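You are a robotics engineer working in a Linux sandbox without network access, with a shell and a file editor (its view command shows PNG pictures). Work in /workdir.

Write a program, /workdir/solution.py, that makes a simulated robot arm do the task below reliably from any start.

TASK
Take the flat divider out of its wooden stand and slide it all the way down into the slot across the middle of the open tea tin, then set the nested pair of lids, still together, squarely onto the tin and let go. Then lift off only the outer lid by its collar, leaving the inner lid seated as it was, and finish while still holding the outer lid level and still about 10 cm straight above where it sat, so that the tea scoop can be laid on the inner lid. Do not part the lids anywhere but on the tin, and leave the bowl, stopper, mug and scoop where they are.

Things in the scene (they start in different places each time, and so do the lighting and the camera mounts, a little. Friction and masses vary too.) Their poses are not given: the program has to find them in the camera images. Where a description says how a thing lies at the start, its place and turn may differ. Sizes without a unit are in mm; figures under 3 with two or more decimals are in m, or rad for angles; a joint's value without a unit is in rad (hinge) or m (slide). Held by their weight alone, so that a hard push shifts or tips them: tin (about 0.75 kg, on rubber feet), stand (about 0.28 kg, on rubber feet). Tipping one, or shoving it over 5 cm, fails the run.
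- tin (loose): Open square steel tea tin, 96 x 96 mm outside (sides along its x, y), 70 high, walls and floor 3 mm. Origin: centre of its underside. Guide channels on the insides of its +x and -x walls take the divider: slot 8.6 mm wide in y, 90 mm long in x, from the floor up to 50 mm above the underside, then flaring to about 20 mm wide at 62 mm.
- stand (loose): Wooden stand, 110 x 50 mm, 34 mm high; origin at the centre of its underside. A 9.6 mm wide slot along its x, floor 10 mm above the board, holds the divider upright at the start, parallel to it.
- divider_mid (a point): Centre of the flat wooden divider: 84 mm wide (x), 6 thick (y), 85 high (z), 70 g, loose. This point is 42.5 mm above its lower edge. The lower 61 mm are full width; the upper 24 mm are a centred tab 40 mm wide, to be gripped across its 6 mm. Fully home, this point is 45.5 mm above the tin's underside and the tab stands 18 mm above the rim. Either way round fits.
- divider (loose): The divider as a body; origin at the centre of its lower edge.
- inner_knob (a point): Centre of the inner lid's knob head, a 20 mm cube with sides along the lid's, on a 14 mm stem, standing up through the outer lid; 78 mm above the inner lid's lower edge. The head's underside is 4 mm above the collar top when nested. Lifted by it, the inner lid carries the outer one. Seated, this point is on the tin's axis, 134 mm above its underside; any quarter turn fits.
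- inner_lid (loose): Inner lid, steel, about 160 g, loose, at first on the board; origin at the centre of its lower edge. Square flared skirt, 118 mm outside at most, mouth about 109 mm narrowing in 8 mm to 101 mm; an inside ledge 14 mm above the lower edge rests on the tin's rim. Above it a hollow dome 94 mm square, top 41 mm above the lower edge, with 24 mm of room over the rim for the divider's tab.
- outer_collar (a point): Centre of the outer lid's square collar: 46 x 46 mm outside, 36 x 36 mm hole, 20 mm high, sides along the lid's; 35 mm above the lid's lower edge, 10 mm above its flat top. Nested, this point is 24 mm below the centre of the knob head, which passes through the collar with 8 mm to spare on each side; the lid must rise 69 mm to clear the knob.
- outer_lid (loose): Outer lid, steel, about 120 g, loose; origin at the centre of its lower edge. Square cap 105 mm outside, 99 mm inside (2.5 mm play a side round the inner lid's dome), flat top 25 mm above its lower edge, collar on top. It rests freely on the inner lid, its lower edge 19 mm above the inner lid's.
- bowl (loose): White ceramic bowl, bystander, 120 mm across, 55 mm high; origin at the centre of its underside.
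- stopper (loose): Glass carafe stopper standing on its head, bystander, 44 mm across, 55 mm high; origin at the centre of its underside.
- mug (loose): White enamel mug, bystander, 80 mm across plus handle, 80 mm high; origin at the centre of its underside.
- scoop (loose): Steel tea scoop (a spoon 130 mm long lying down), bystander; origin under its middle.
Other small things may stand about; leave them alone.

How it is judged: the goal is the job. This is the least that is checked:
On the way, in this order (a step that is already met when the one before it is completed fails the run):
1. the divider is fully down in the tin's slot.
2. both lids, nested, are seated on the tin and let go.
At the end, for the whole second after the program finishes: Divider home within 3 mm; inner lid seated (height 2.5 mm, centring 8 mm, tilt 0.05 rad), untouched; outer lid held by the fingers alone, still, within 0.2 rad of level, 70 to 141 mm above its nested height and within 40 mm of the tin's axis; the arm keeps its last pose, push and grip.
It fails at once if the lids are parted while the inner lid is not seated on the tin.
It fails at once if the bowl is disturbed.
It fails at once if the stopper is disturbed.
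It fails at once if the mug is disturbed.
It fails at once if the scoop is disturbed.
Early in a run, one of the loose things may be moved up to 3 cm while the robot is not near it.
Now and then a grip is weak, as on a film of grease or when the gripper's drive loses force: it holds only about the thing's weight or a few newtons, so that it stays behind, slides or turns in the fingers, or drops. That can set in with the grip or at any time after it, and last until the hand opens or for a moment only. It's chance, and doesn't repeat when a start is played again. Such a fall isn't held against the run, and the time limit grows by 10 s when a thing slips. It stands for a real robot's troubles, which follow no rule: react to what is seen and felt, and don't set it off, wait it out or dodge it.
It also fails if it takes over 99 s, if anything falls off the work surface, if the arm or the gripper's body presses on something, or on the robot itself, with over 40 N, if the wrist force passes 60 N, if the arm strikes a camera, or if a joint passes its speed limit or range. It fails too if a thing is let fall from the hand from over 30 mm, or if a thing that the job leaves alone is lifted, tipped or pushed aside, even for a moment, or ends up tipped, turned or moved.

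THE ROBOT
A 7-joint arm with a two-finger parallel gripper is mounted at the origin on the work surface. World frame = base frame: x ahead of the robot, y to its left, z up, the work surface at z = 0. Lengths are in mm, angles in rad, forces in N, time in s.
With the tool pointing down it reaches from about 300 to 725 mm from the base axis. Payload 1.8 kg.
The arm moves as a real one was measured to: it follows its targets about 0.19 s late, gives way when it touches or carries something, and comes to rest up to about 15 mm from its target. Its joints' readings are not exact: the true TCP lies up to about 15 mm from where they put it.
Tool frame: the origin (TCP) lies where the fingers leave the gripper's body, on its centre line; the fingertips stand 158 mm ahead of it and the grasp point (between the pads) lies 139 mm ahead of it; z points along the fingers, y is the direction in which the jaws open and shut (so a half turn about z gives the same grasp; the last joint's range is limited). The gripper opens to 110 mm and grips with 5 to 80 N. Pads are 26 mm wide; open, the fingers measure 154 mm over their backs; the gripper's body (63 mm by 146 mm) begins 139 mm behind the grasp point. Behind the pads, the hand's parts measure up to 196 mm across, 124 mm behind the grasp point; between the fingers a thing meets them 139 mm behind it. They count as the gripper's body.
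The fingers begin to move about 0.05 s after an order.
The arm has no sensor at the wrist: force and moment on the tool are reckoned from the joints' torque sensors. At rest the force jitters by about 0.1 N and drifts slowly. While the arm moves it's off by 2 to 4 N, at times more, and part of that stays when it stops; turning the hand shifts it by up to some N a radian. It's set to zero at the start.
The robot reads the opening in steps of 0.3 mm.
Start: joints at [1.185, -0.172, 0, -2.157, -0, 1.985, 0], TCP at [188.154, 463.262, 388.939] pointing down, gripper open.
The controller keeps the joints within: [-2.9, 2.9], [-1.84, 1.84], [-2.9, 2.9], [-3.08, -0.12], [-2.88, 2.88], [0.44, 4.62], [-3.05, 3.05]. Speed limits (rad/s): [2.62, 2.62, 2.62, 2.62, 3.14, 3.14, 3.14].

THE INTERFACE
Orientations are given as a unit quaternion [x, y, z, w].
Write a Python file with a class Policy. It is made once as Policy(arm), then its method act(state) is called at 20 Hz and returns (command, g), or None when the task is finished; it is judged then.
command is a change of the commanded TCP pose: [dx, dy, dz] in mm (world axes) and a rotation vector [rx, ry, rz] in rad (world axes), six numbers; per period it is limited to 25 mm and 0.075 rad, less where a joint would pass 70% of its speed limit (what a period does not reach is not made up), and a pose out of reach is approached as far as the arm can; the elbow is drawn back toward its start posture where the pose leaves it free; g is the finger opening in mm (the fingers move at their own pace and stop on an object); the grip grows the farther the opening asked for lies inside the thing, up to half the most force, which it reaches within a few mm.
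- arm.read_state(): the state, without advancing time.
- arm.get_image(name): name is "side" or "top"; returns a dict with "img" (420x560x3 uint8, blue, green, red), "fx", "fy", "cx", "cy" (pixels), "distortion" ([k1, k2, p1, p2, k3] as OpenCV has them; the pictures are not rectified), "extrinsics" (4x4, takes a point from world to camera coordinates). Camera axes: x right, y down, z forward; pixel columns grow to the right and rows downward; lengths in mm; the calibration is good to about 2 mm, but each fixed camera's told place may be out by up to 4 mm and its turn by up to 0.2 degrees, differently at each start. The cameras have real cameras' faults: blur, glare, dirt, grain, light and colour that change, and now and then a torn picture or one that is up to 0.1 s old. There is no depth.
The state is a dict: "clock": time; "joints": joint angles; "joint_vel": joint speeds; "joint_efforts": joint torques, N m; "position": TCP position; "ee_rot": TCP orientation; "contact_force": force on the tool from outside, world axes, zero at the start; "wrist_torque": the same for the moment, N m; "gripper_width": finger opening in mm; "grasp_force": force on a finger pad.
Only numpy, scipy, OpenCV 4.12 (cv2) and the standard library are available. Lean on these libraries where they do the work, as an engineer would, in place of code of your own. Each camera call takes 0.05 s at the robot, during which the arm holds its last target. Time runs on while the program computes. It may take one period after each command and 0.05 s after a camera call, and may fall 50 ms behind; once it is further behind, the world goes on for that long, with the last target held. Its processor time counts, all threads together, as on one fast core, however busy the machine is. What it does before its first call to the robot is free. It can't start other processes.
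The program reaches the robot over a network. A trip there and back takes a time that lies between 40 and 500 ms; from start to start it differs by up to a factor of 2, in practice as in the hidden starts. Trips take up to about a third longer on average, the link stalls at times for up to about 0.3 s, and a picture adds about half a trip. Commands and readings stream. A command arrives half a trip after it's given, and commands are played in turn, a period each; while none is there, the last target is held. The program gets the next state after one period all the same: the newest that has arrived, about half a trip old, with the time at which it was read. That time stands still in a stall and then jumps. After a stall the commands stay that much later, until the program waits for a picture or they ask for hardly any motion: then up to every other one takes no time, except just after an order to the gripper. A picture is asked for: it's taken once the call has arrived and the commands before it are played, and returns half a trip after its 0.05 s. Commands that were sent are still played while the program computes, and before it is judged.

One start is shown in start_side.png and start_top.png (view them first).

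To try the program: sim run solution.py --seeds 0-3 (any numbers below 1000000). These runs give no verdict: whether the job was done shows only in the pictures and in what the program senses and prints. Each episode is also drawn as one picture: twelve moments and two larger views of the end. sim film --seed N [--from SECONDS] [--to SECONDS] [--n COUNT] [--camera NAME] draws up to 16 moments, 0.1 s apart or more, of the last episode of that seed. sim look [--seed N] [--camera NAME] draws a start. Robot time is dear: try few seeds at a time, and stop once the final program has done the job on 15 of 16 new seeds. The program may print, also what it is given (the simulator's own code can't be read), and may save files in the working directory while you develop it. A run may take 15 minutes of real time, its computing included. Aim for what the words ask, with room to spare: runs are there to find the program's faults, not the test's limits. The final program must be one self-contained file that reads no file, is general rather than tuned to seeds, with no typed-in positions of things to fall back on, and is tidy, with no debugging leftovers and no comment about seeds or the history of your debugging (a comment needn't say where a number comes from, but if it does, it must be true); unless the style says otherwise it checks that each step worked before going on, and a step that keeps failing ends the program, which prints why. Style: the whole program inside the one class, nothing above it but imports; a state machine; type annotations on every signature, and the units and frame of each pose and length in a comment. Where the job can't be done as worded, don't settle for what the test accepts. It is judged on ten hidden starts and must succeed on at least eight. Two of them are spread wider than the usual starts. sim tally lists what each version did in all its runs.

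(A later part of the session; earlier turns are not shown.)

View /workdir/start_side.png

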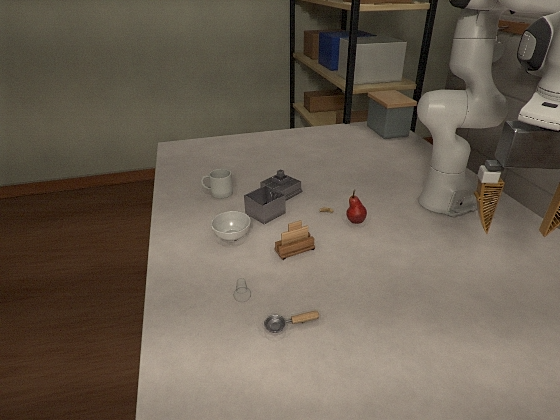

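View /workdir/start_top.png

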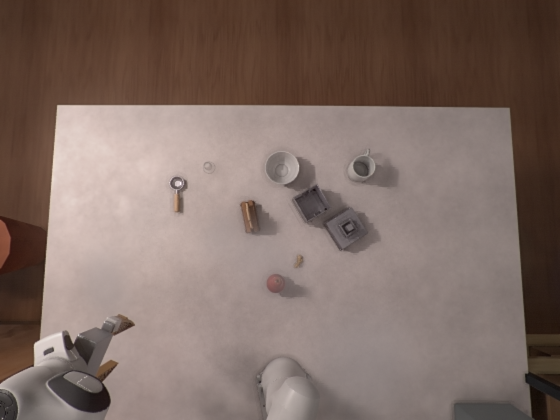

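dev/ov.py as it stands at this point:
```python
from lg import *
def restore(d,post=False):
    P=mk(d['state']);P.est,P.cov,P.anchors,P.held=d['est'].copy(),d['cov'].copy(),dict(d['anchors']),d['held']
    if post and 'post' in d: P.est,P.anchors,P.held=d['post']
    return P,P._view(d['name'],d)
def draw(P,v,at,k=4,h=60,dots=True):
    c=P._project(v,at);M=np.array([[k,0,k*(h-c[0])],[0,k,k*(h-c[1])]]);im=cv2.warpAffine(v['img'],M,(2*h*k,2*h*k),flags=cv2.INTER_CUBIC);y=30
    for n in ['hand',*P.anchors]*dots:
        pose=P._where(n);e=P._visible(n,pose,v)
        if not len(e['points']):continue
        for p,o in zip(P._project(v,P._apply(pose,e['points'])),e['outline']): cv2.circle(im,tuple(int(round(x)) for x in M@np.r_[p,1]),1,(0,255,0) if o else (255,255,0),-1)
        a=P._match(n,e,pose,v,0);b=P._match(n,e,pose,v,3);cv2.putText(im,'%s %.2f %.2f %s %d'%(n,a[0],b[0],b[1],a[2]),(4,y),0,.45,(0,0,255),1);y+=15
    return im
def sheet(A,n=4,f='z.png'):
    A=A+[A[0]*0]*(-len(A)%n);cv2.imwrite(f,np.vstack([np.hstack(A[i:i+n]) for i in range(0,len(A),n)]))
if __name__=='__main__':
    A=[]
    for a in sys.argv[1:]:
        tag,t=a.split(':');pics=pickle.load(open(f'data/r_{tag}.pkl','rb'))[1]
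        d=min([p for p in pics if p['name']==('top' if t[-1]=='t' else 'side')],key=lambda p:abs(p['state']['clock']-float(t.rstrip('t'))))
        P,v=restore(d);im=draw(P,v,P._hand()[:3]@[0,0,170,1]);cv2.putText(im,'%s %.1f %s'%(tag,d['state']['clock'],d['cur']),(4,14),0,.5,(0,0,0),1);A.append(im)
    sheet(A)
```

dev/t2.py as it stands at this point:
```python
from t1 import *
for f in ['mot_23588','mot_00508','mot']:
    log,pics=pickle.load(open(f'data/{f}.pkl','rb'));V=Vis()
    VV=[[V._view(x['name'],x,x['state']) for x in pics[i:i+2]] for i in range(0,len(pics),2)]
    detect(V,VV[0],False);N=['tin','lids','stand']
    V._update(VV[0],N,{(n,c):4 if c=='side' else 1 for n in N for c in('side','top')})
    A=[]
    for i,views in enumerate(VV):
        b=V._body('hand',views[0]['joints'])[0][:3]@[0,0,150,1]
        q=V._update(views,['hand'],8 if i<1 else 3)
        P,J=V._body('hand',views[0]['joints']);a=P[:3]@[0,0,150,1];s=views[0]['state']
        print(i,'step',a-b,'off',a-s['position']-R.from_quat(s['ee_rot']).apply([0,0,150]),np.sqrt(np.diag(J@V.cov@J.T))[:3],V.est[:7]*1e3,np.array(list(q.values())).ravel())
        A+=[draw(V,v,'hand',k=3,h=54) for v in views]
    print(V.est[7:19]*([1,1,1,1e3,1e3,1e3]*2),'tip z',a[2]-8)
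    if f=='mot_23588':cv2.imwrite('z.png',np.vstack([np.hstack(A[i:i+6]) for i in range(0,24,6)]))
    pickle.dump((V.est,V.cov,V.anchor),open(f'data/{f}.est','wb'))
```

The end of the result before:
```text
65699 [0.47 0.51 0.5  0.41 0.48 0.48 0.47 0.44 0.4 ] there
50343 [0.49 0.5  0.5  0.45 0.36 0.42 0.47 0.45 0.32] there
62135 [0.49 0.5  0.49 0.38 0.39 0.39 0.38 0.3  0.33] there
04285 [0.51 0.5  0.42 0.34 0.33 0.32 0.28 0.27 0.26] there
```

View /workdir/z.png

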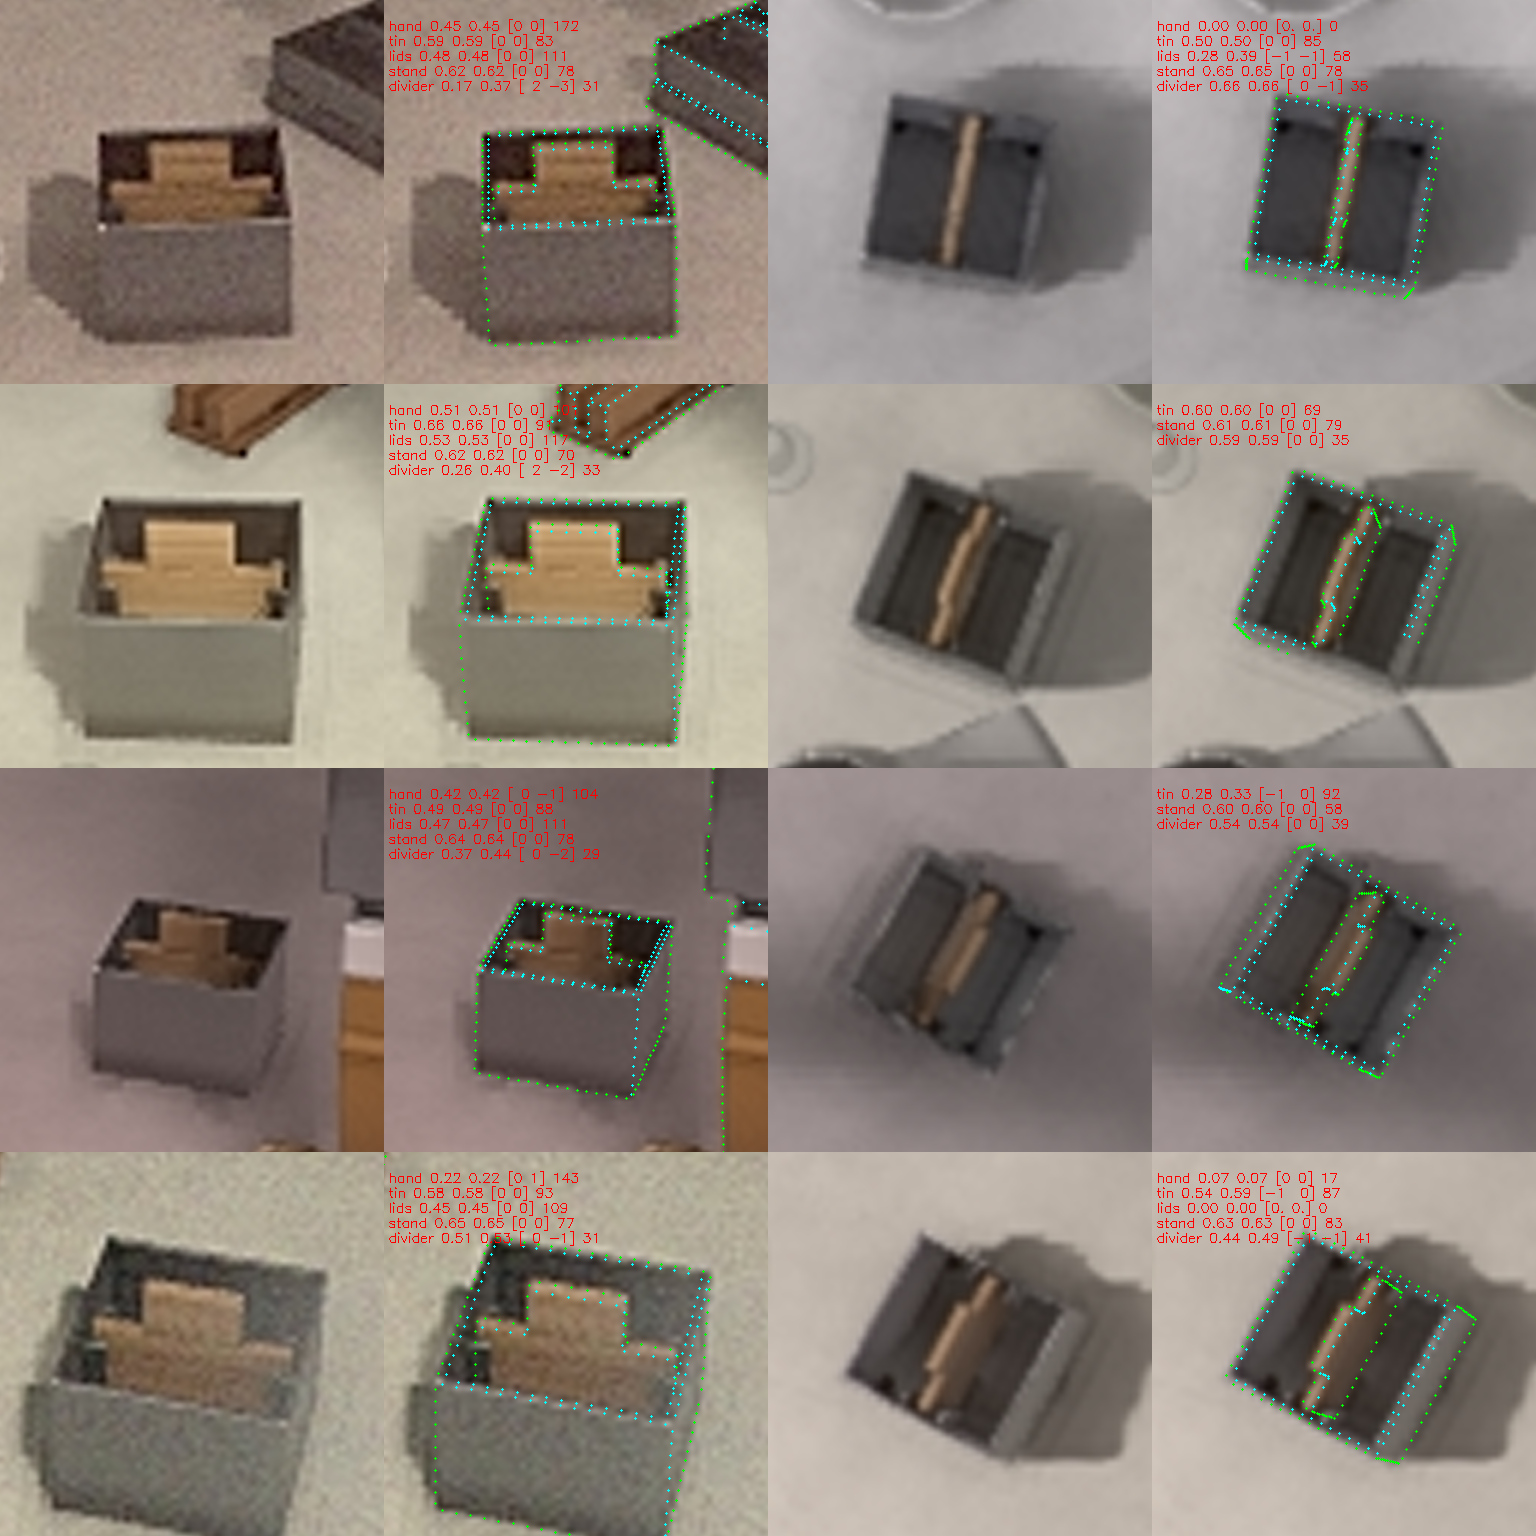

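```bash
cd /workdir && cat > dev/t2.py <<'EOF'
from ov import *
import glob,os
np.set_printoptions(precision=1,suppress=True,linewidth=200)
for f in sorted(glob.glob('data/r_*.pkl'),key=os.path.getmtime):
    log,pics=pickle.load(open(f,'rb'))
    for d in pics:
        if 'post' in d and d['cur']=='pick_lids' and 'divider' in d['post'][1]:
            P,v=restore(d,True);T=np.linalg.inv(P._where('tin'))@P._where('divider')
            print(f[7:12],'mid off',(T@[0,0,42.5,1])[:3]-[0,0,45.5],'tilt %.3f'%P._tilt(T))
EOF
python3 dev/t2.py
```

```bash
cd /workdir && sim run solution.py --seeds 24-29 2>&1 | tail -60; sim tally | tail -1
```

```text
00614 mid off [-0.7 -1.   2.6] tilt 0.006
01384 mid off [-0.9 -2.   1.1] tilt 0.008
07236 mid off [-1.1  0.3  0.9] tilt 0.001
82875 mid off [ 0.4 -1.7  1.1] tilt 0.001
15731 mid off [-0.9 -4.  -0.7] tilt 0.018
49034 mid off [-1.  -0.3  1.2] tilt 0.004
65699 mid off [-0.3 -0.2  3.4] tilt 0.007
62135 mid off [ 0.1 -0.8  2.7] tilt 0.004
65965 mid off [-0.8 -1.4  0.9] tilt 0.001
50343 mid off [ 0.3 -0.9  1.8] tilt 0.010
46983 mid off [0.  1.  1.3] tilt 0.007
88513 mid off [ 1.4  0.4 -0.1] tilt 0.016
04285 mid off [-0.1 -1.6  1.7] tilt 0.004
```

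```text
seed 24: ran (45.85 s, 1.14 s of it while the program computed)
  peaks (forces smoothed over 0.04 s; joint_speed as a share of its limit): {'wrist_N': 4.39, 'joint_speed': 0.32}
  printed:
    Done: divider home, inner lid seated, outer lid held above it.
seed 25: ran (43.8 s, 0.87 s of it while the program computed)
  peaks (forces smoothed over 0.04 s; joint_speed as a share of its limit): {'wrist_N': 3.34, 'joint_speed': 0.53}
  printed:
    Done: divider home, inner lid seated, outer lid held above it.
seed 26: ran (46.02 s, 1.17 s of it while the program computed)
  peaks (forces smoothed over 0.04 s; joint_speed as a share of its limit): {'wrist_N': 4.24, 'joint_speed': 0.54}
  printed:
    Done: divider home, inner lid seated, outer lid held above it.
seed 27: ran (46.28 s, 1.18 s of it while the program computed)
  peaks (forces smoothed over 0.04 s; joint_speed as a share of its limit): {'wrist_N': 4.37, 'joint_speed': 0.4}
  printed:
    Done: divider home, inner lid seated, outer lid held above it.
seed 28: ran (44.55 s, 1.04 s of it while the program computed)
  peaks (forces smoothed over 0.04 s; joint_speed as a share of its limit): {'wrist_N': 5.59, 'joint_speed': 0.52}
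  printed:
    Done: divider home, inner lid seated, outer lid held above it.
seed 29: ran (55.43 s, 1.84 s of it while the program computed)
  peaks (forces smoothed over 0.04 s; joint_speed as a share of its limit): {'wrist_N': 4.82, 'joint_speed': 0.48}
  printed:
    27.4 s: the lids slipped out of the fingers
    47.8 s: no firm grip on the collar
    Done: divider home, inner lid seated, outer lid held above it.
seed 24 drawn, picture: /workdir/pics/film_50_24.png
seed 25 drawn, picture: /workdir/pics/film_50_25.png
seed 26 drawn, picture: /workdir/pics/film_50_26.png
seed 27 drawn, picture: /workdir/pics/film_50_27.png
seed 28 drawn, picture: /workdir/pics/film_50_28.png
seed 29 drawn, picture: /workdir/pics/film_50_29.png
6 run
version 11, solution.py as it stands: 6 runs, on seeds 24-29; peak wrist force 6 N, highest fall 1 mm, largest shift of a thing to be left alone 0 mm
```

```bash
cd /workdir && cat > dev/ends.py <<'EOF'
import sys,cv2,numpy as np,glob,os
A=[]
for s in sys.argv[1:]:
    f=max(glob.glob(f'pics/film_*_{s}.png'),key=os.path.getmtime);im=cv2.imread(f)[675:,600:].copy()
    cv2.putText(im,'seed '+s,(480,20),0,.7,(0,0,255),2);A.append(im)
A+=[A[0]*0]*(-len(A)%3);cv2.imwrite('z.png',np.vstack([np.hstack(A[i:i+3]) for i in range(0,len(A),3)]))
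EOF
python3 dev/ends.py 20 22 23 24 25 26 27 28 29
```

View /workdir/z.png

View /workdir/pics/film_50_29.png

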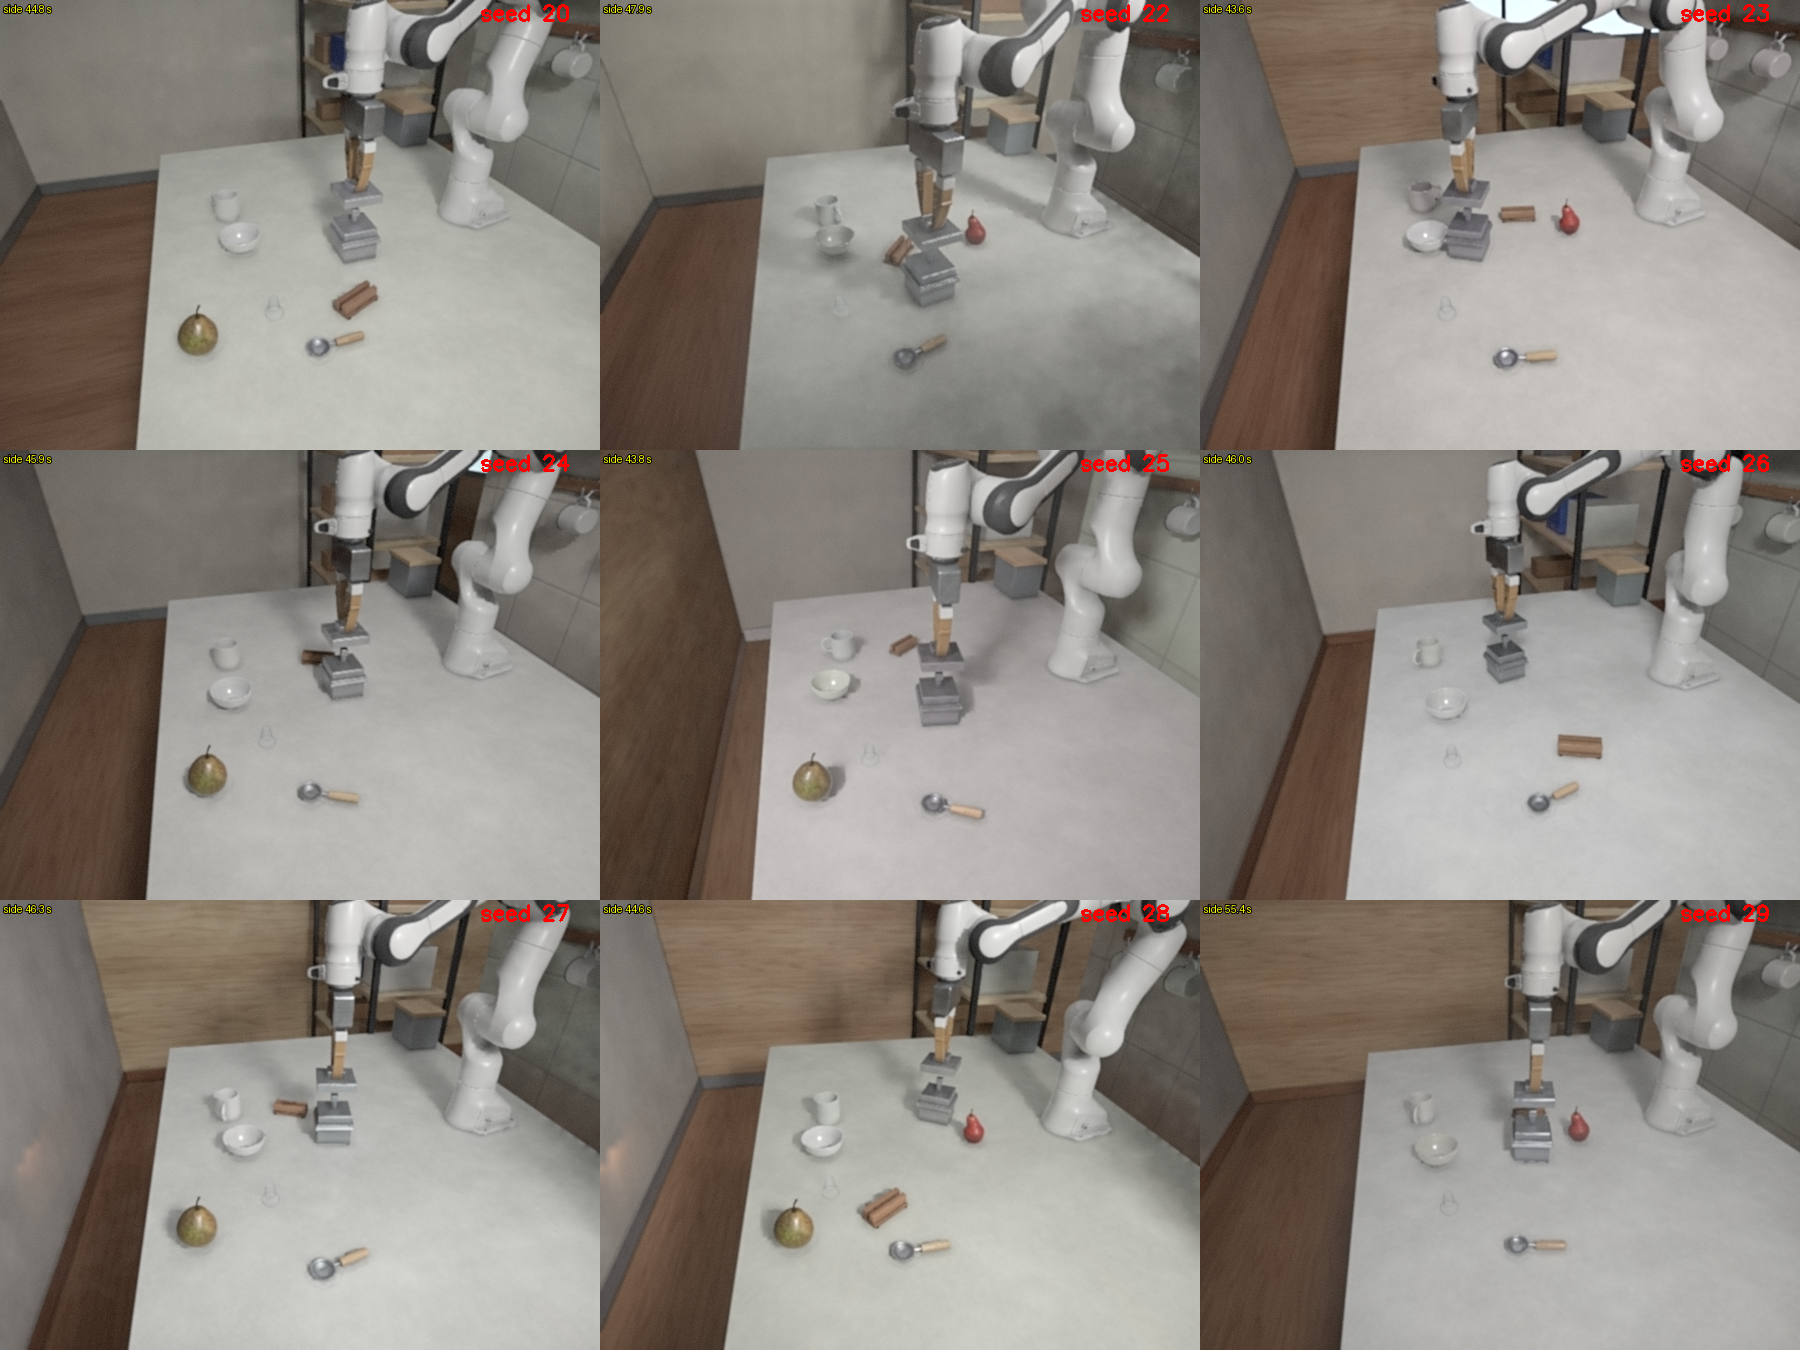

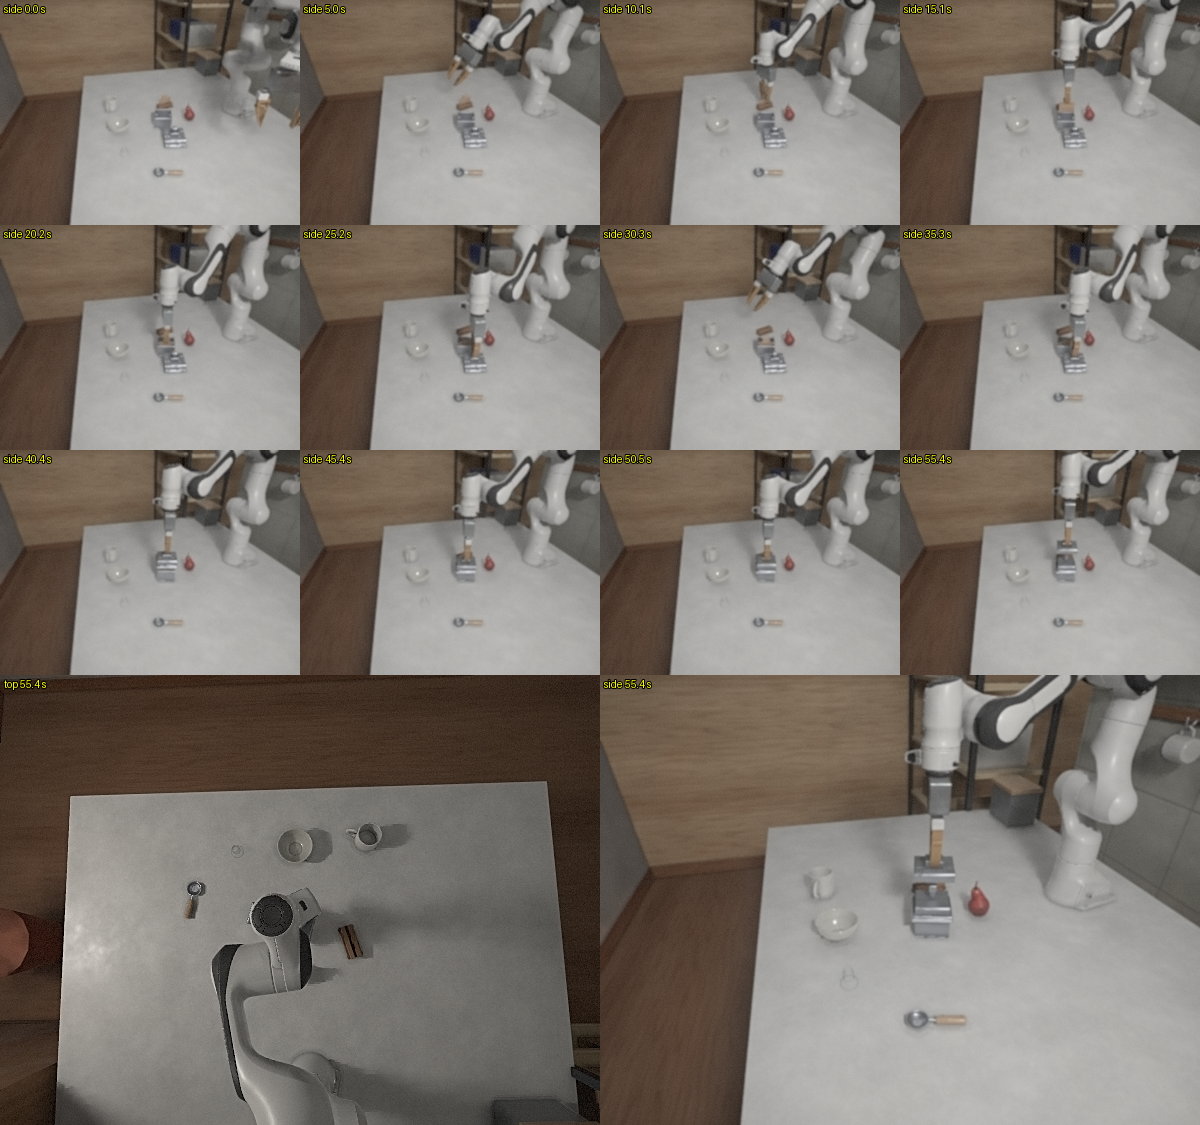

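```bash
cd /workdir && sim film --seed 29 --from 24.6 --to 28 --n 16 --camera side
```

```text
picture: /workdir/pics/part_0_29.png
```

View /workdir/pics/part_0_29.png

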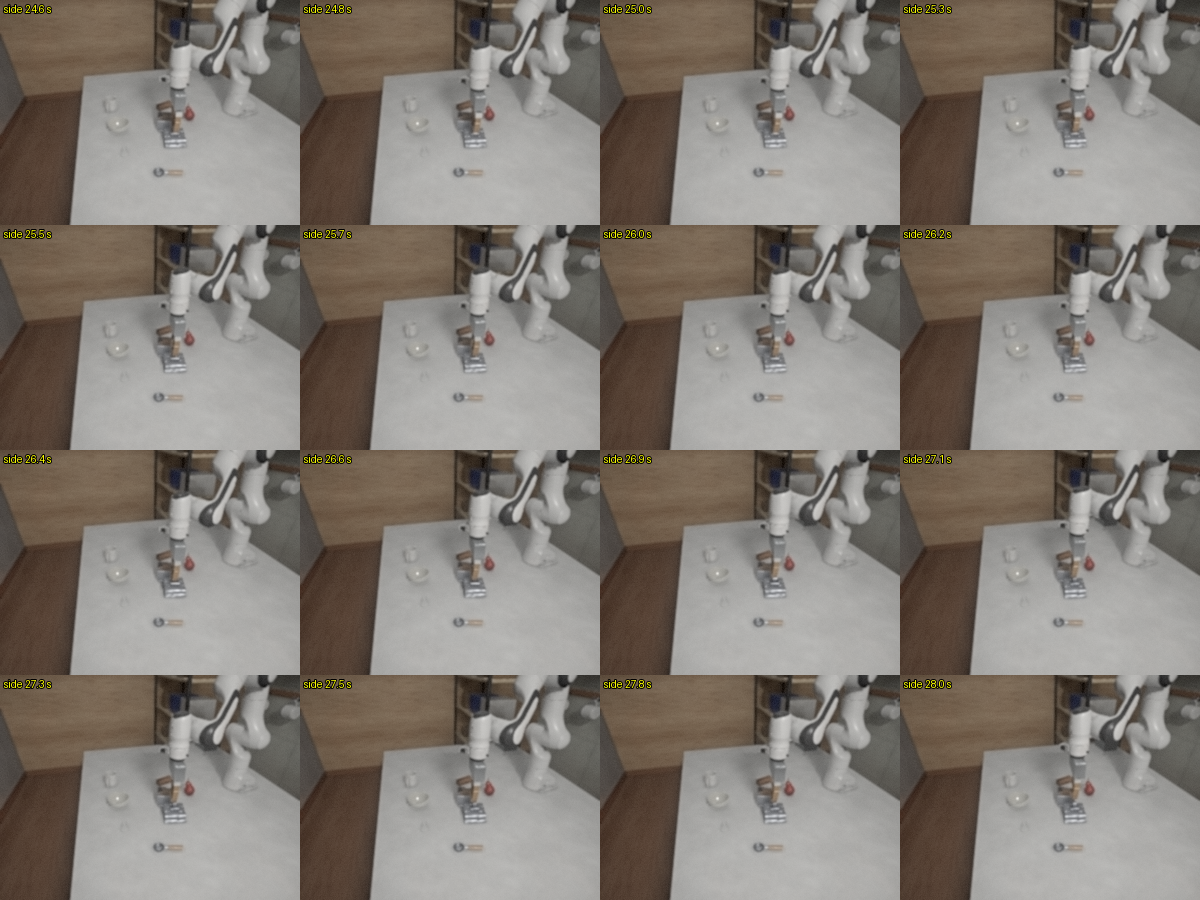

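```bash
cd /workdir && sim run solution.py --seeds 30-39 2>&1 | grep -v drawn; sim tally | tail -1
```

```text
seed 30: ran (44.72 s, 1.25 s of it while the program computed)
  peaks (forces smoothed over 0.04 s; joint_speed as a share of its limit): {'wrist_N': 3.73, 'joint_speed': 0.47}
  printed:
    Done: divider home, inner lid seated, outer lid held above it.
seed 31: ran (46.85 s, 1.26 s of it while the program computed)
  peaks (forces smoothed over 0.04 s; joint_speed as a share of its limit): {'wrist_N': 4.02, 'joint_speed': 0.53}
  printed:
    Done: divider home, inner lid seated, outer lid held above it.
seed 32: ran (45.26 s, 1.15 s of it while the program computed)
  peaks (forces smoothed over 0.04 s; joint_speed as a share of its limit): {'wrist_N': 4.25, 'joint_speed': 0.54}
  printed:
    Done: divider home, inner lid seated, outer lid held above it.
seed 33: ran (44.01 s, 1.23 s of it while the program computed)
  peaks (forces smoothed over 0.04 s; joint_speed as a share of its limit): {'wrist_N': 4.29, 'joint_speed': 0.45}
  printed:
    Done: divider home, inner lid seated, outer lid held above it.
seed 34: ran (55.72 s, 1.55 s of it while the program computed)
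  peaks (forces smoothed over 0.04 s; joint_speed as a share of its limit): {'wrist_N': 3.95, 'joint_speed': 0.37}
  printed:
    40.2 s: the lids are not seated
    50.0 s: the lids and the tin were not both seen
    51.1 s: the lids and the tin were not both seen
    52.2 s: the lids and the tin were not both seen
    53.2 s: the lids and the tin were not both seen
    54.2 s: the lids and the tin were not both seen
    Giving up: the lids and the tin were not both seen.
seed 35: ran (55.98 s, 1.24 s of it while the program computed)
  peaks (forces smoothed over 0.04 s; joint_speed as a share of its limit): {'wrist_N': 6.31, 'joint_speed': 0.53}
  printed:
    29.3 s: no firm grip on the knob
    46.2 s: the grip on the outer has weakened
    Done: divider home, inner lid seated, outer lid held above it.
seed 36: ran (47.65 s, 1.03 s of it while the program computed)
  peaks (forces smoothed over 0.04 s; joint_speed as a share of its limit): {'wrist_N': 4.33, 'joint_speed': 0.48}
  printed:
    Done: divider home, inner lid seated, outer lid held above it.
seed 37: ran (45.49 s, 1.16 s of it while the program computed)
  peaks (forces smoothed over 0.04 s; joint_speed as a share of its limit): {'wrist_N': 4.47, 'joint_speed': 0.37}
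  printed:
    0.5 s: the lids was not found
    Done: divider home, inner lid seated, outer lid held above it.
seed 38: ran (48.3 s, 1.31 s of it while the program computed)
  peaks (forces smoothed over 0.04 s; joint_speed as a share of its limit): {'wrist_N': 4.61, 'joint_speed': 0.39}
  printed:
    Done: divider home, inner lid seated, outer lid held above it.
seed 39: ran (50.3 s, 1.13 s of it while the program computed)
  peaks (forces smoothed over 0.04 s; joint_speed as a share of its limit): {'wrist_N': 4.25, 'joint_speed': 0.45}
  printed:
    Done: divider home, inner lid seated, outer lid held above it.
10 run
version 11, solution.py as it stands: 16 runs, on seeds 24-39; peak wrist force 6 N, highest fall 1 mm, largest shift of a thing to be left alone 1 mm
```

View /workdir/pics/film_60_34.png

```bash
cd /workdir && ls -t pics | head -12; python3 dev/ends.py 30 31 32 33 35 36 37 38 39
```

View /workdir/z.png

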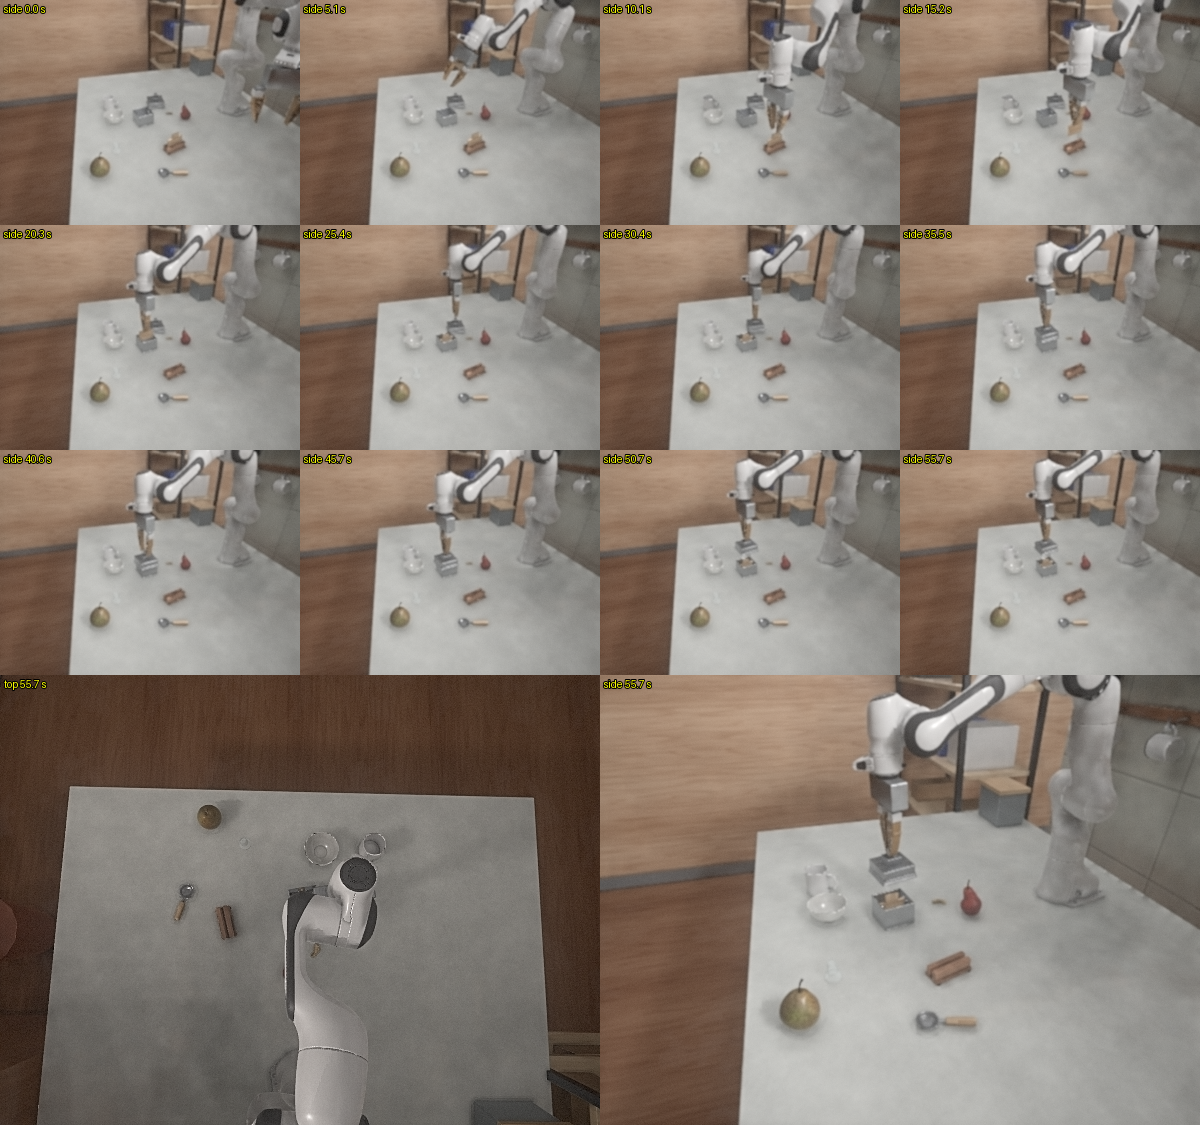

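```text
film_60_39.png
film_60_38.png
film_60_37.png
film_60_36.png
film_60_35.png
film_60_34.png
film_60_33.png
film_60_32.png
film_60_31.png
film_60_30.png
part_0_29.png
film_50_29.png
```

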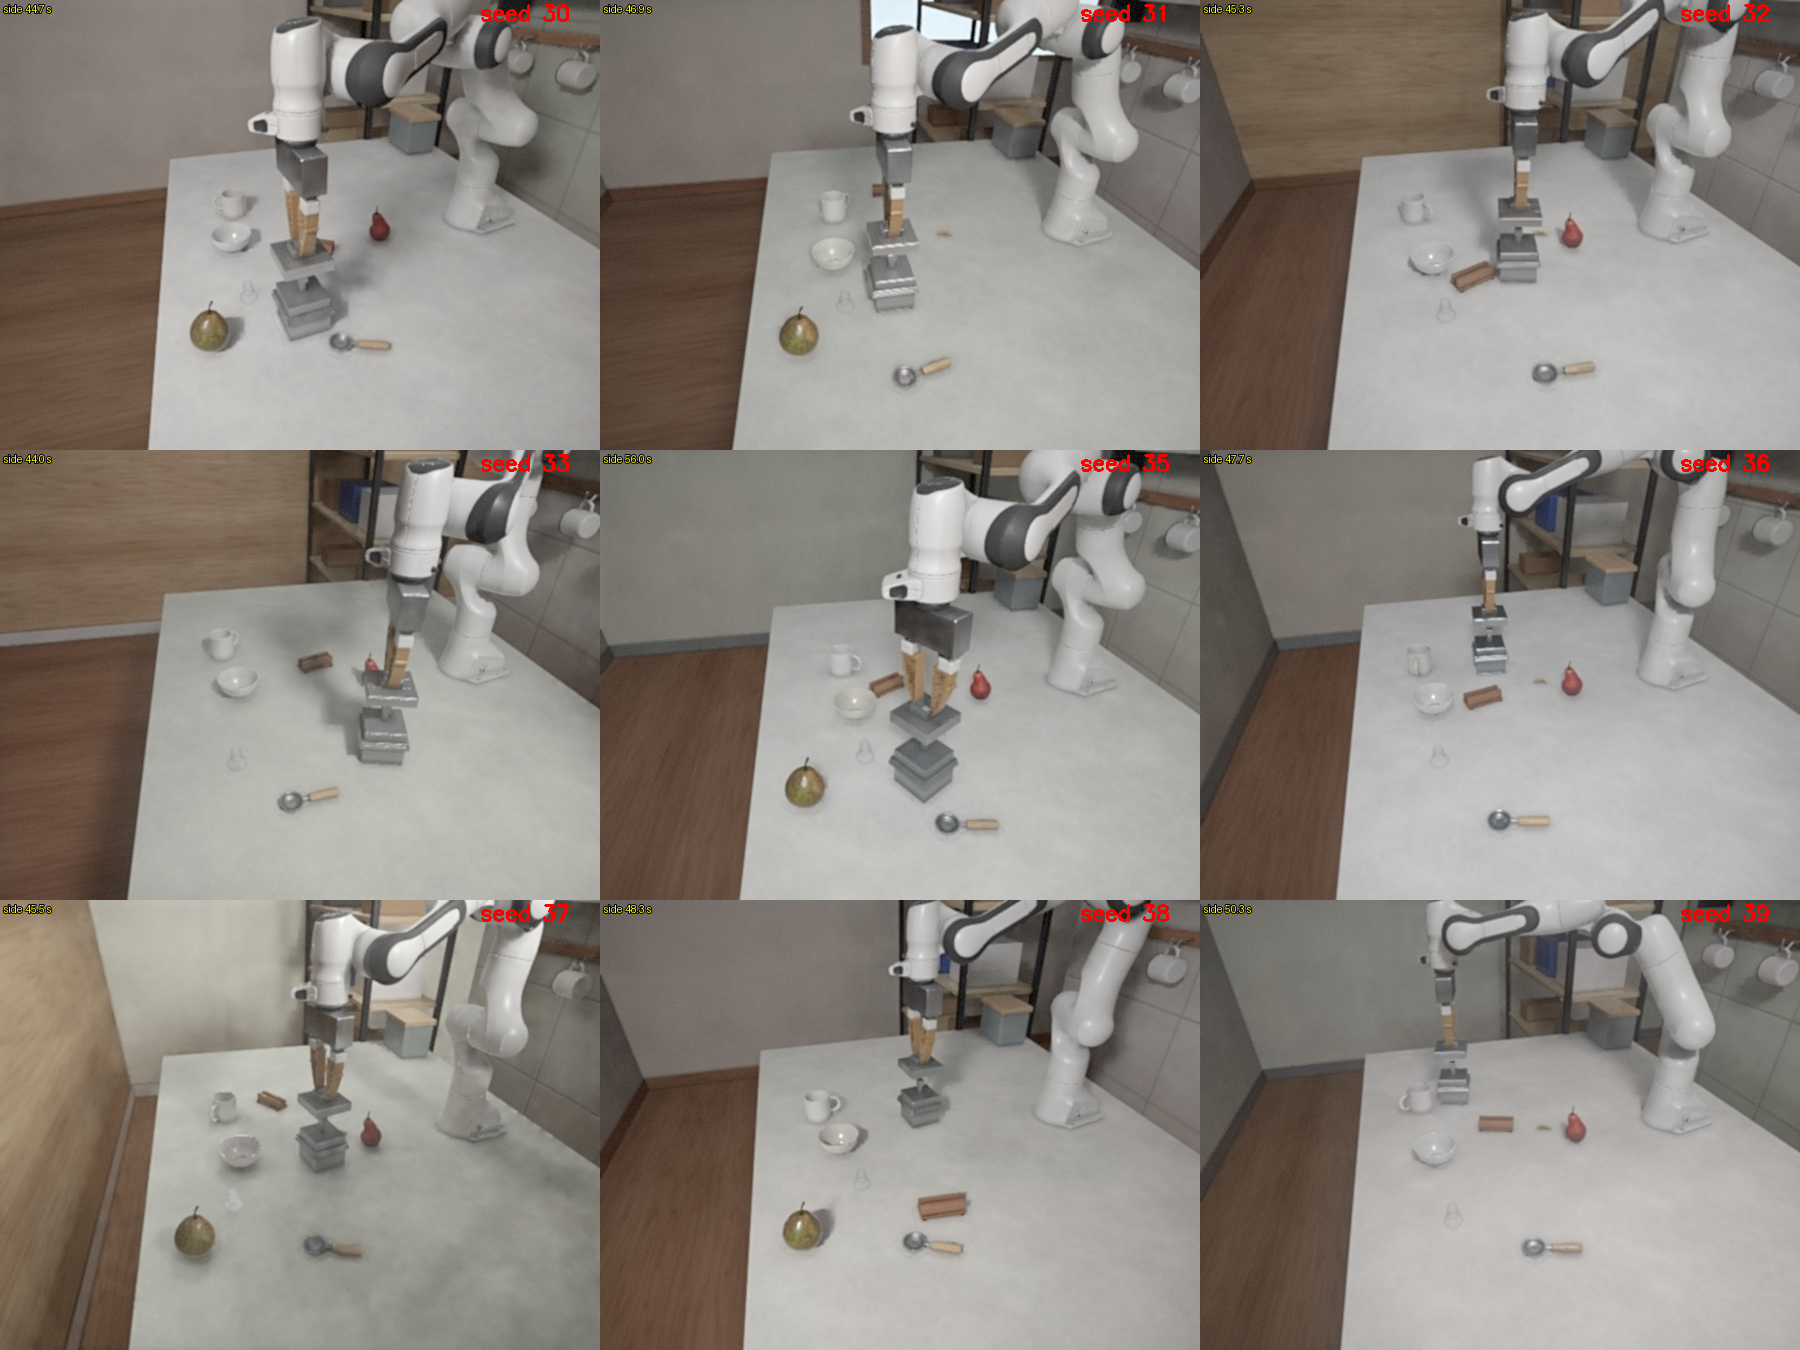

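```bash
cd /workdir && sim film --seed 34 --from 38.5 --to 50 --n 4 --camera side; sim film --seed 34 --from 38.5 --to 50 --n 4 --camera top; python3 - <<'EOF'
import cv2,glob,os,numpy as np
f=sorted(glob.glob('/workdir/pics/part_*_34.png'),key=os.path.getmtime)
ims=[cv2.imread(x) for x in f[-2:]];print(f,[i.shape for i in ims])
cv2.imwrite('/workdir/z.png',np.vstack([cv2.resize(i,None,fx=1.5,fy=1.5,interpolation=cv2.INTER_CUBIC) for i in ims]))
EOF
sim tally | tail -4; grep -n -i -E "seed|debug|TODO" solution.py
```

View /workdir/z.png

```text
picture: /workdir/pics/part_1_34.png
picture: /workdir/pics/part_2_34.png
['/workdir/pics/part_1_34.png', '/workdir/pics/part_2_34.png'] [(900, 1200, 3), (900, 1200, 3)]
version 8, dev/run.py: 4 runs, on seeds 7-10; peak wrist force 13 N, highest fall 78 mm, largest shift of a thing to be left alone 1 mm
version 9, solution.py: 4 runs, on seeds 20-23; peak wrist force 5 N, highest fall 1 mm, largest shift of a thing to be left alone 0 mm
version 10, dev/run.py: 1 runs, on seeds 21; peak wrist force 4 N, highest fall 0 mm, largest shift of a thing to be left alone 0 mm
version 11, solution.py as it stands: 16 runs, on seeds 24-39; peak wrist force 6 N, highest fall 1 mm, largest shift of a thing to be left alone 1 mm
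```

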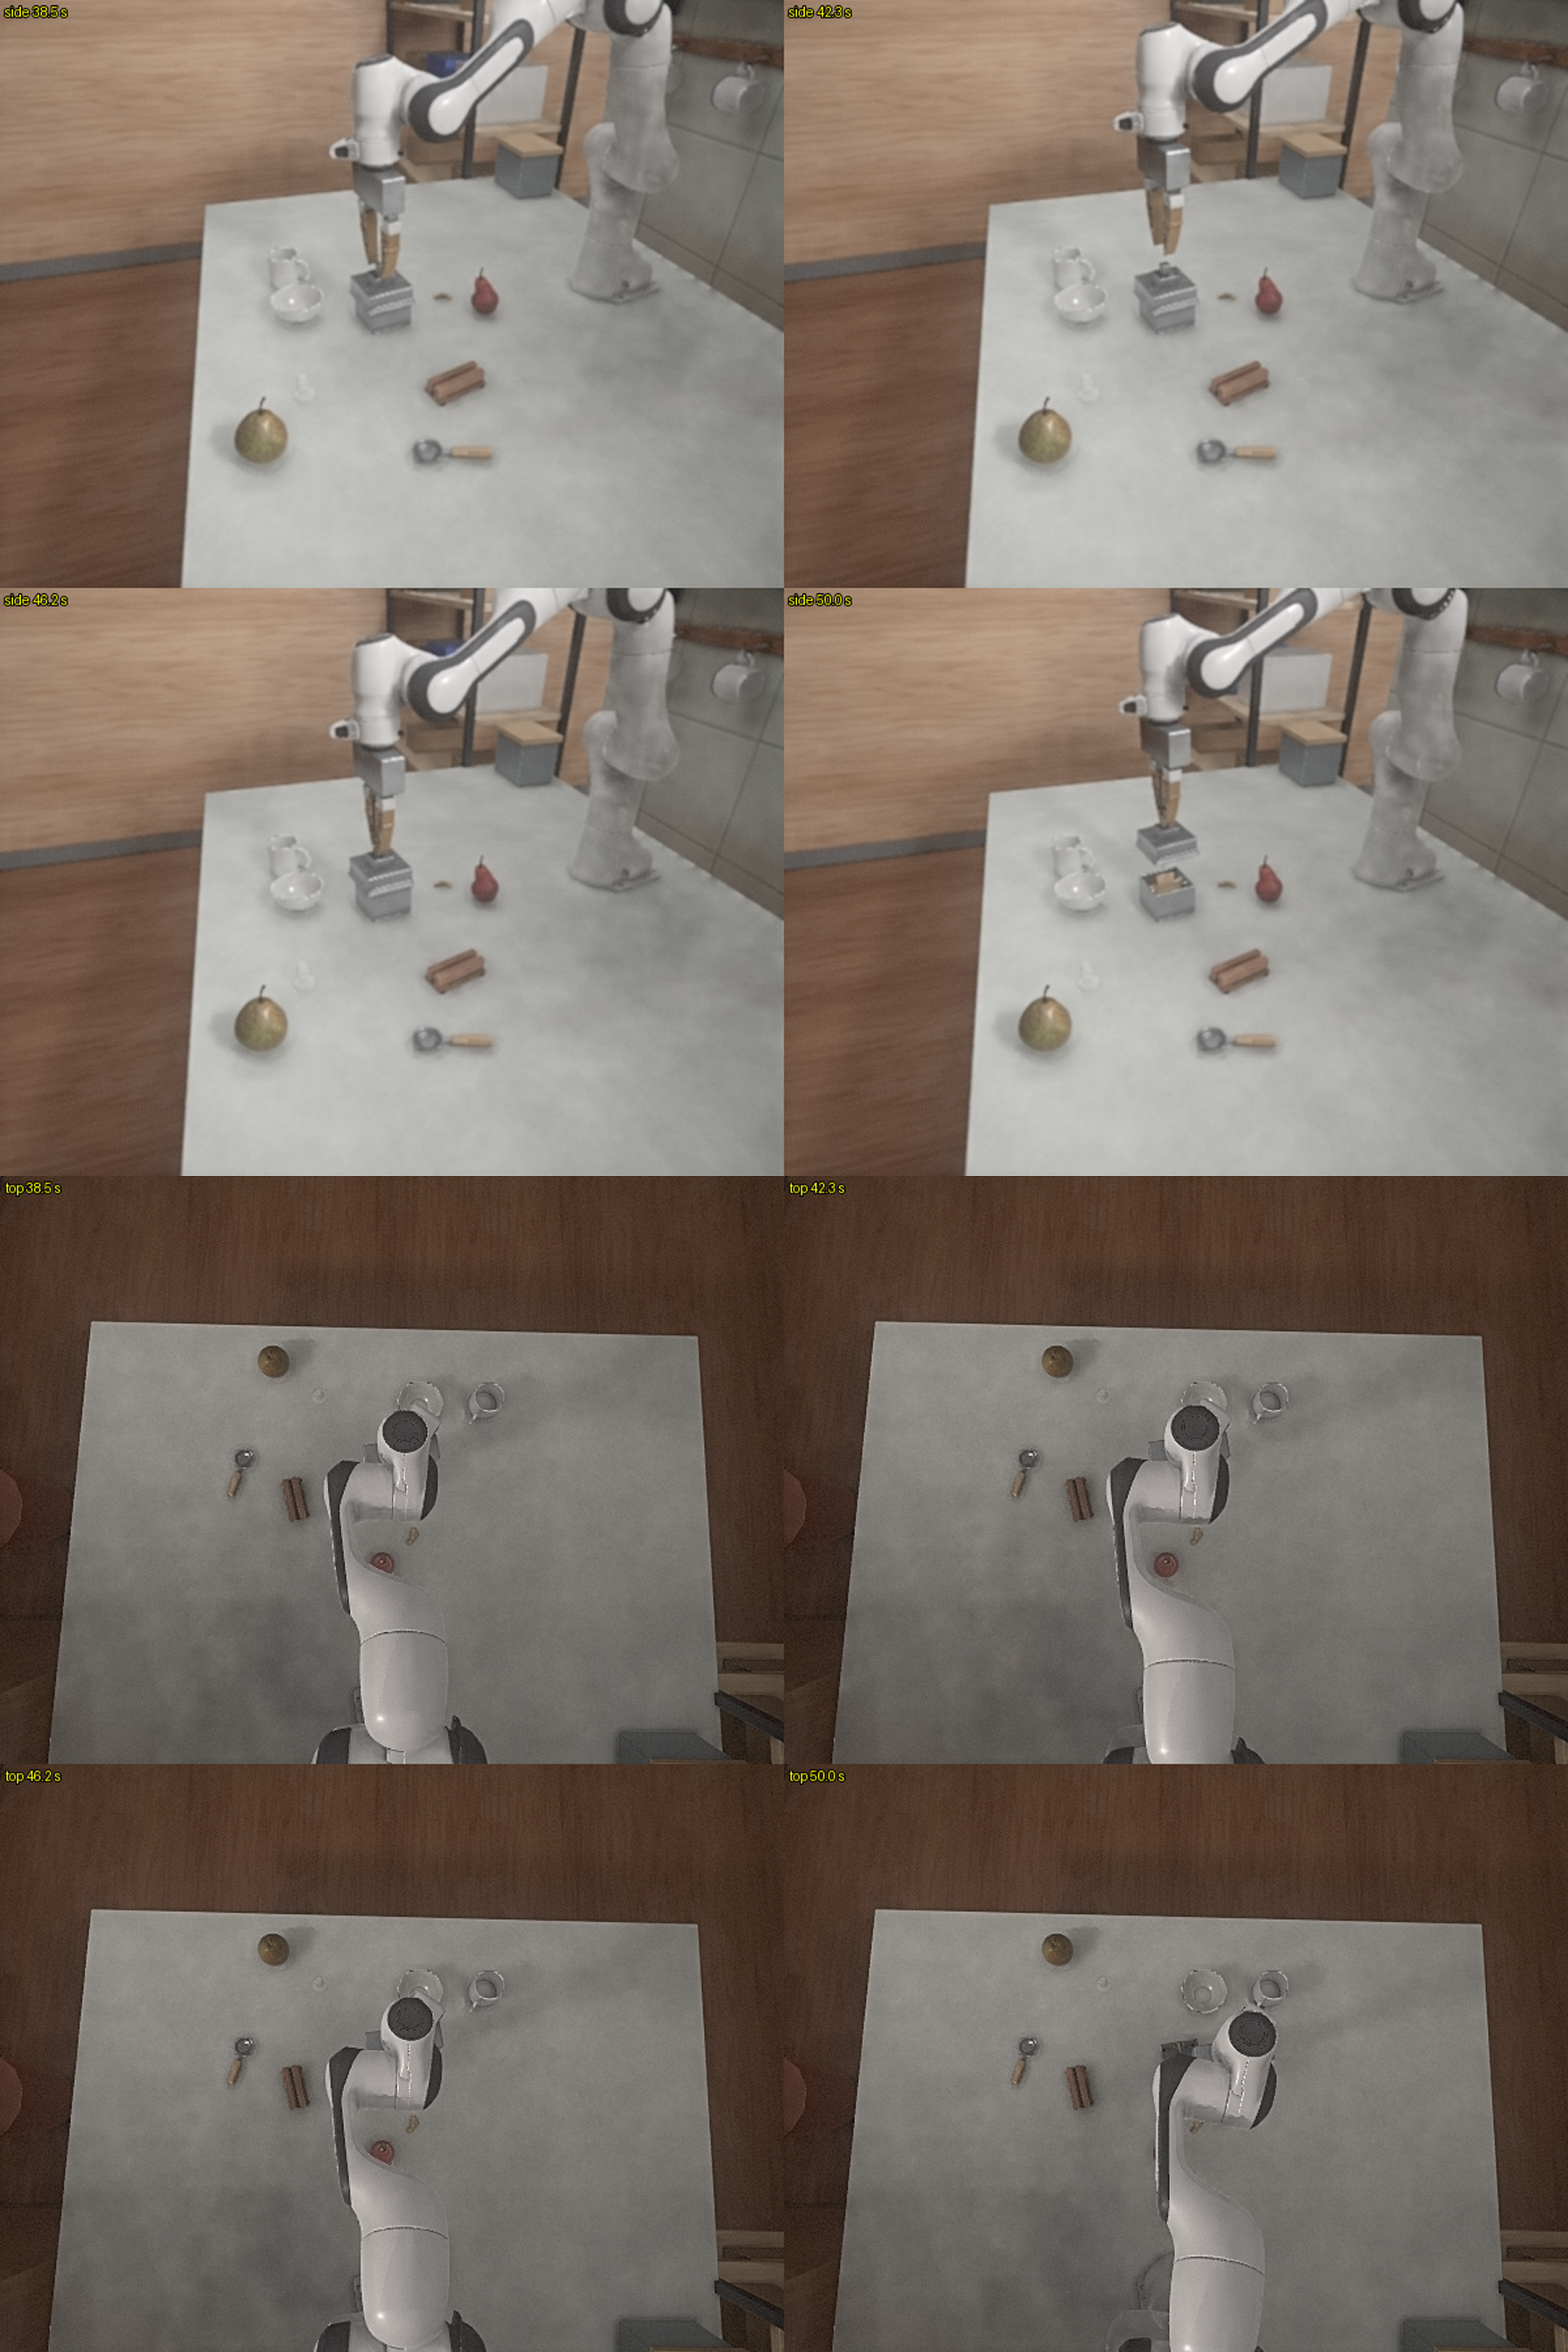

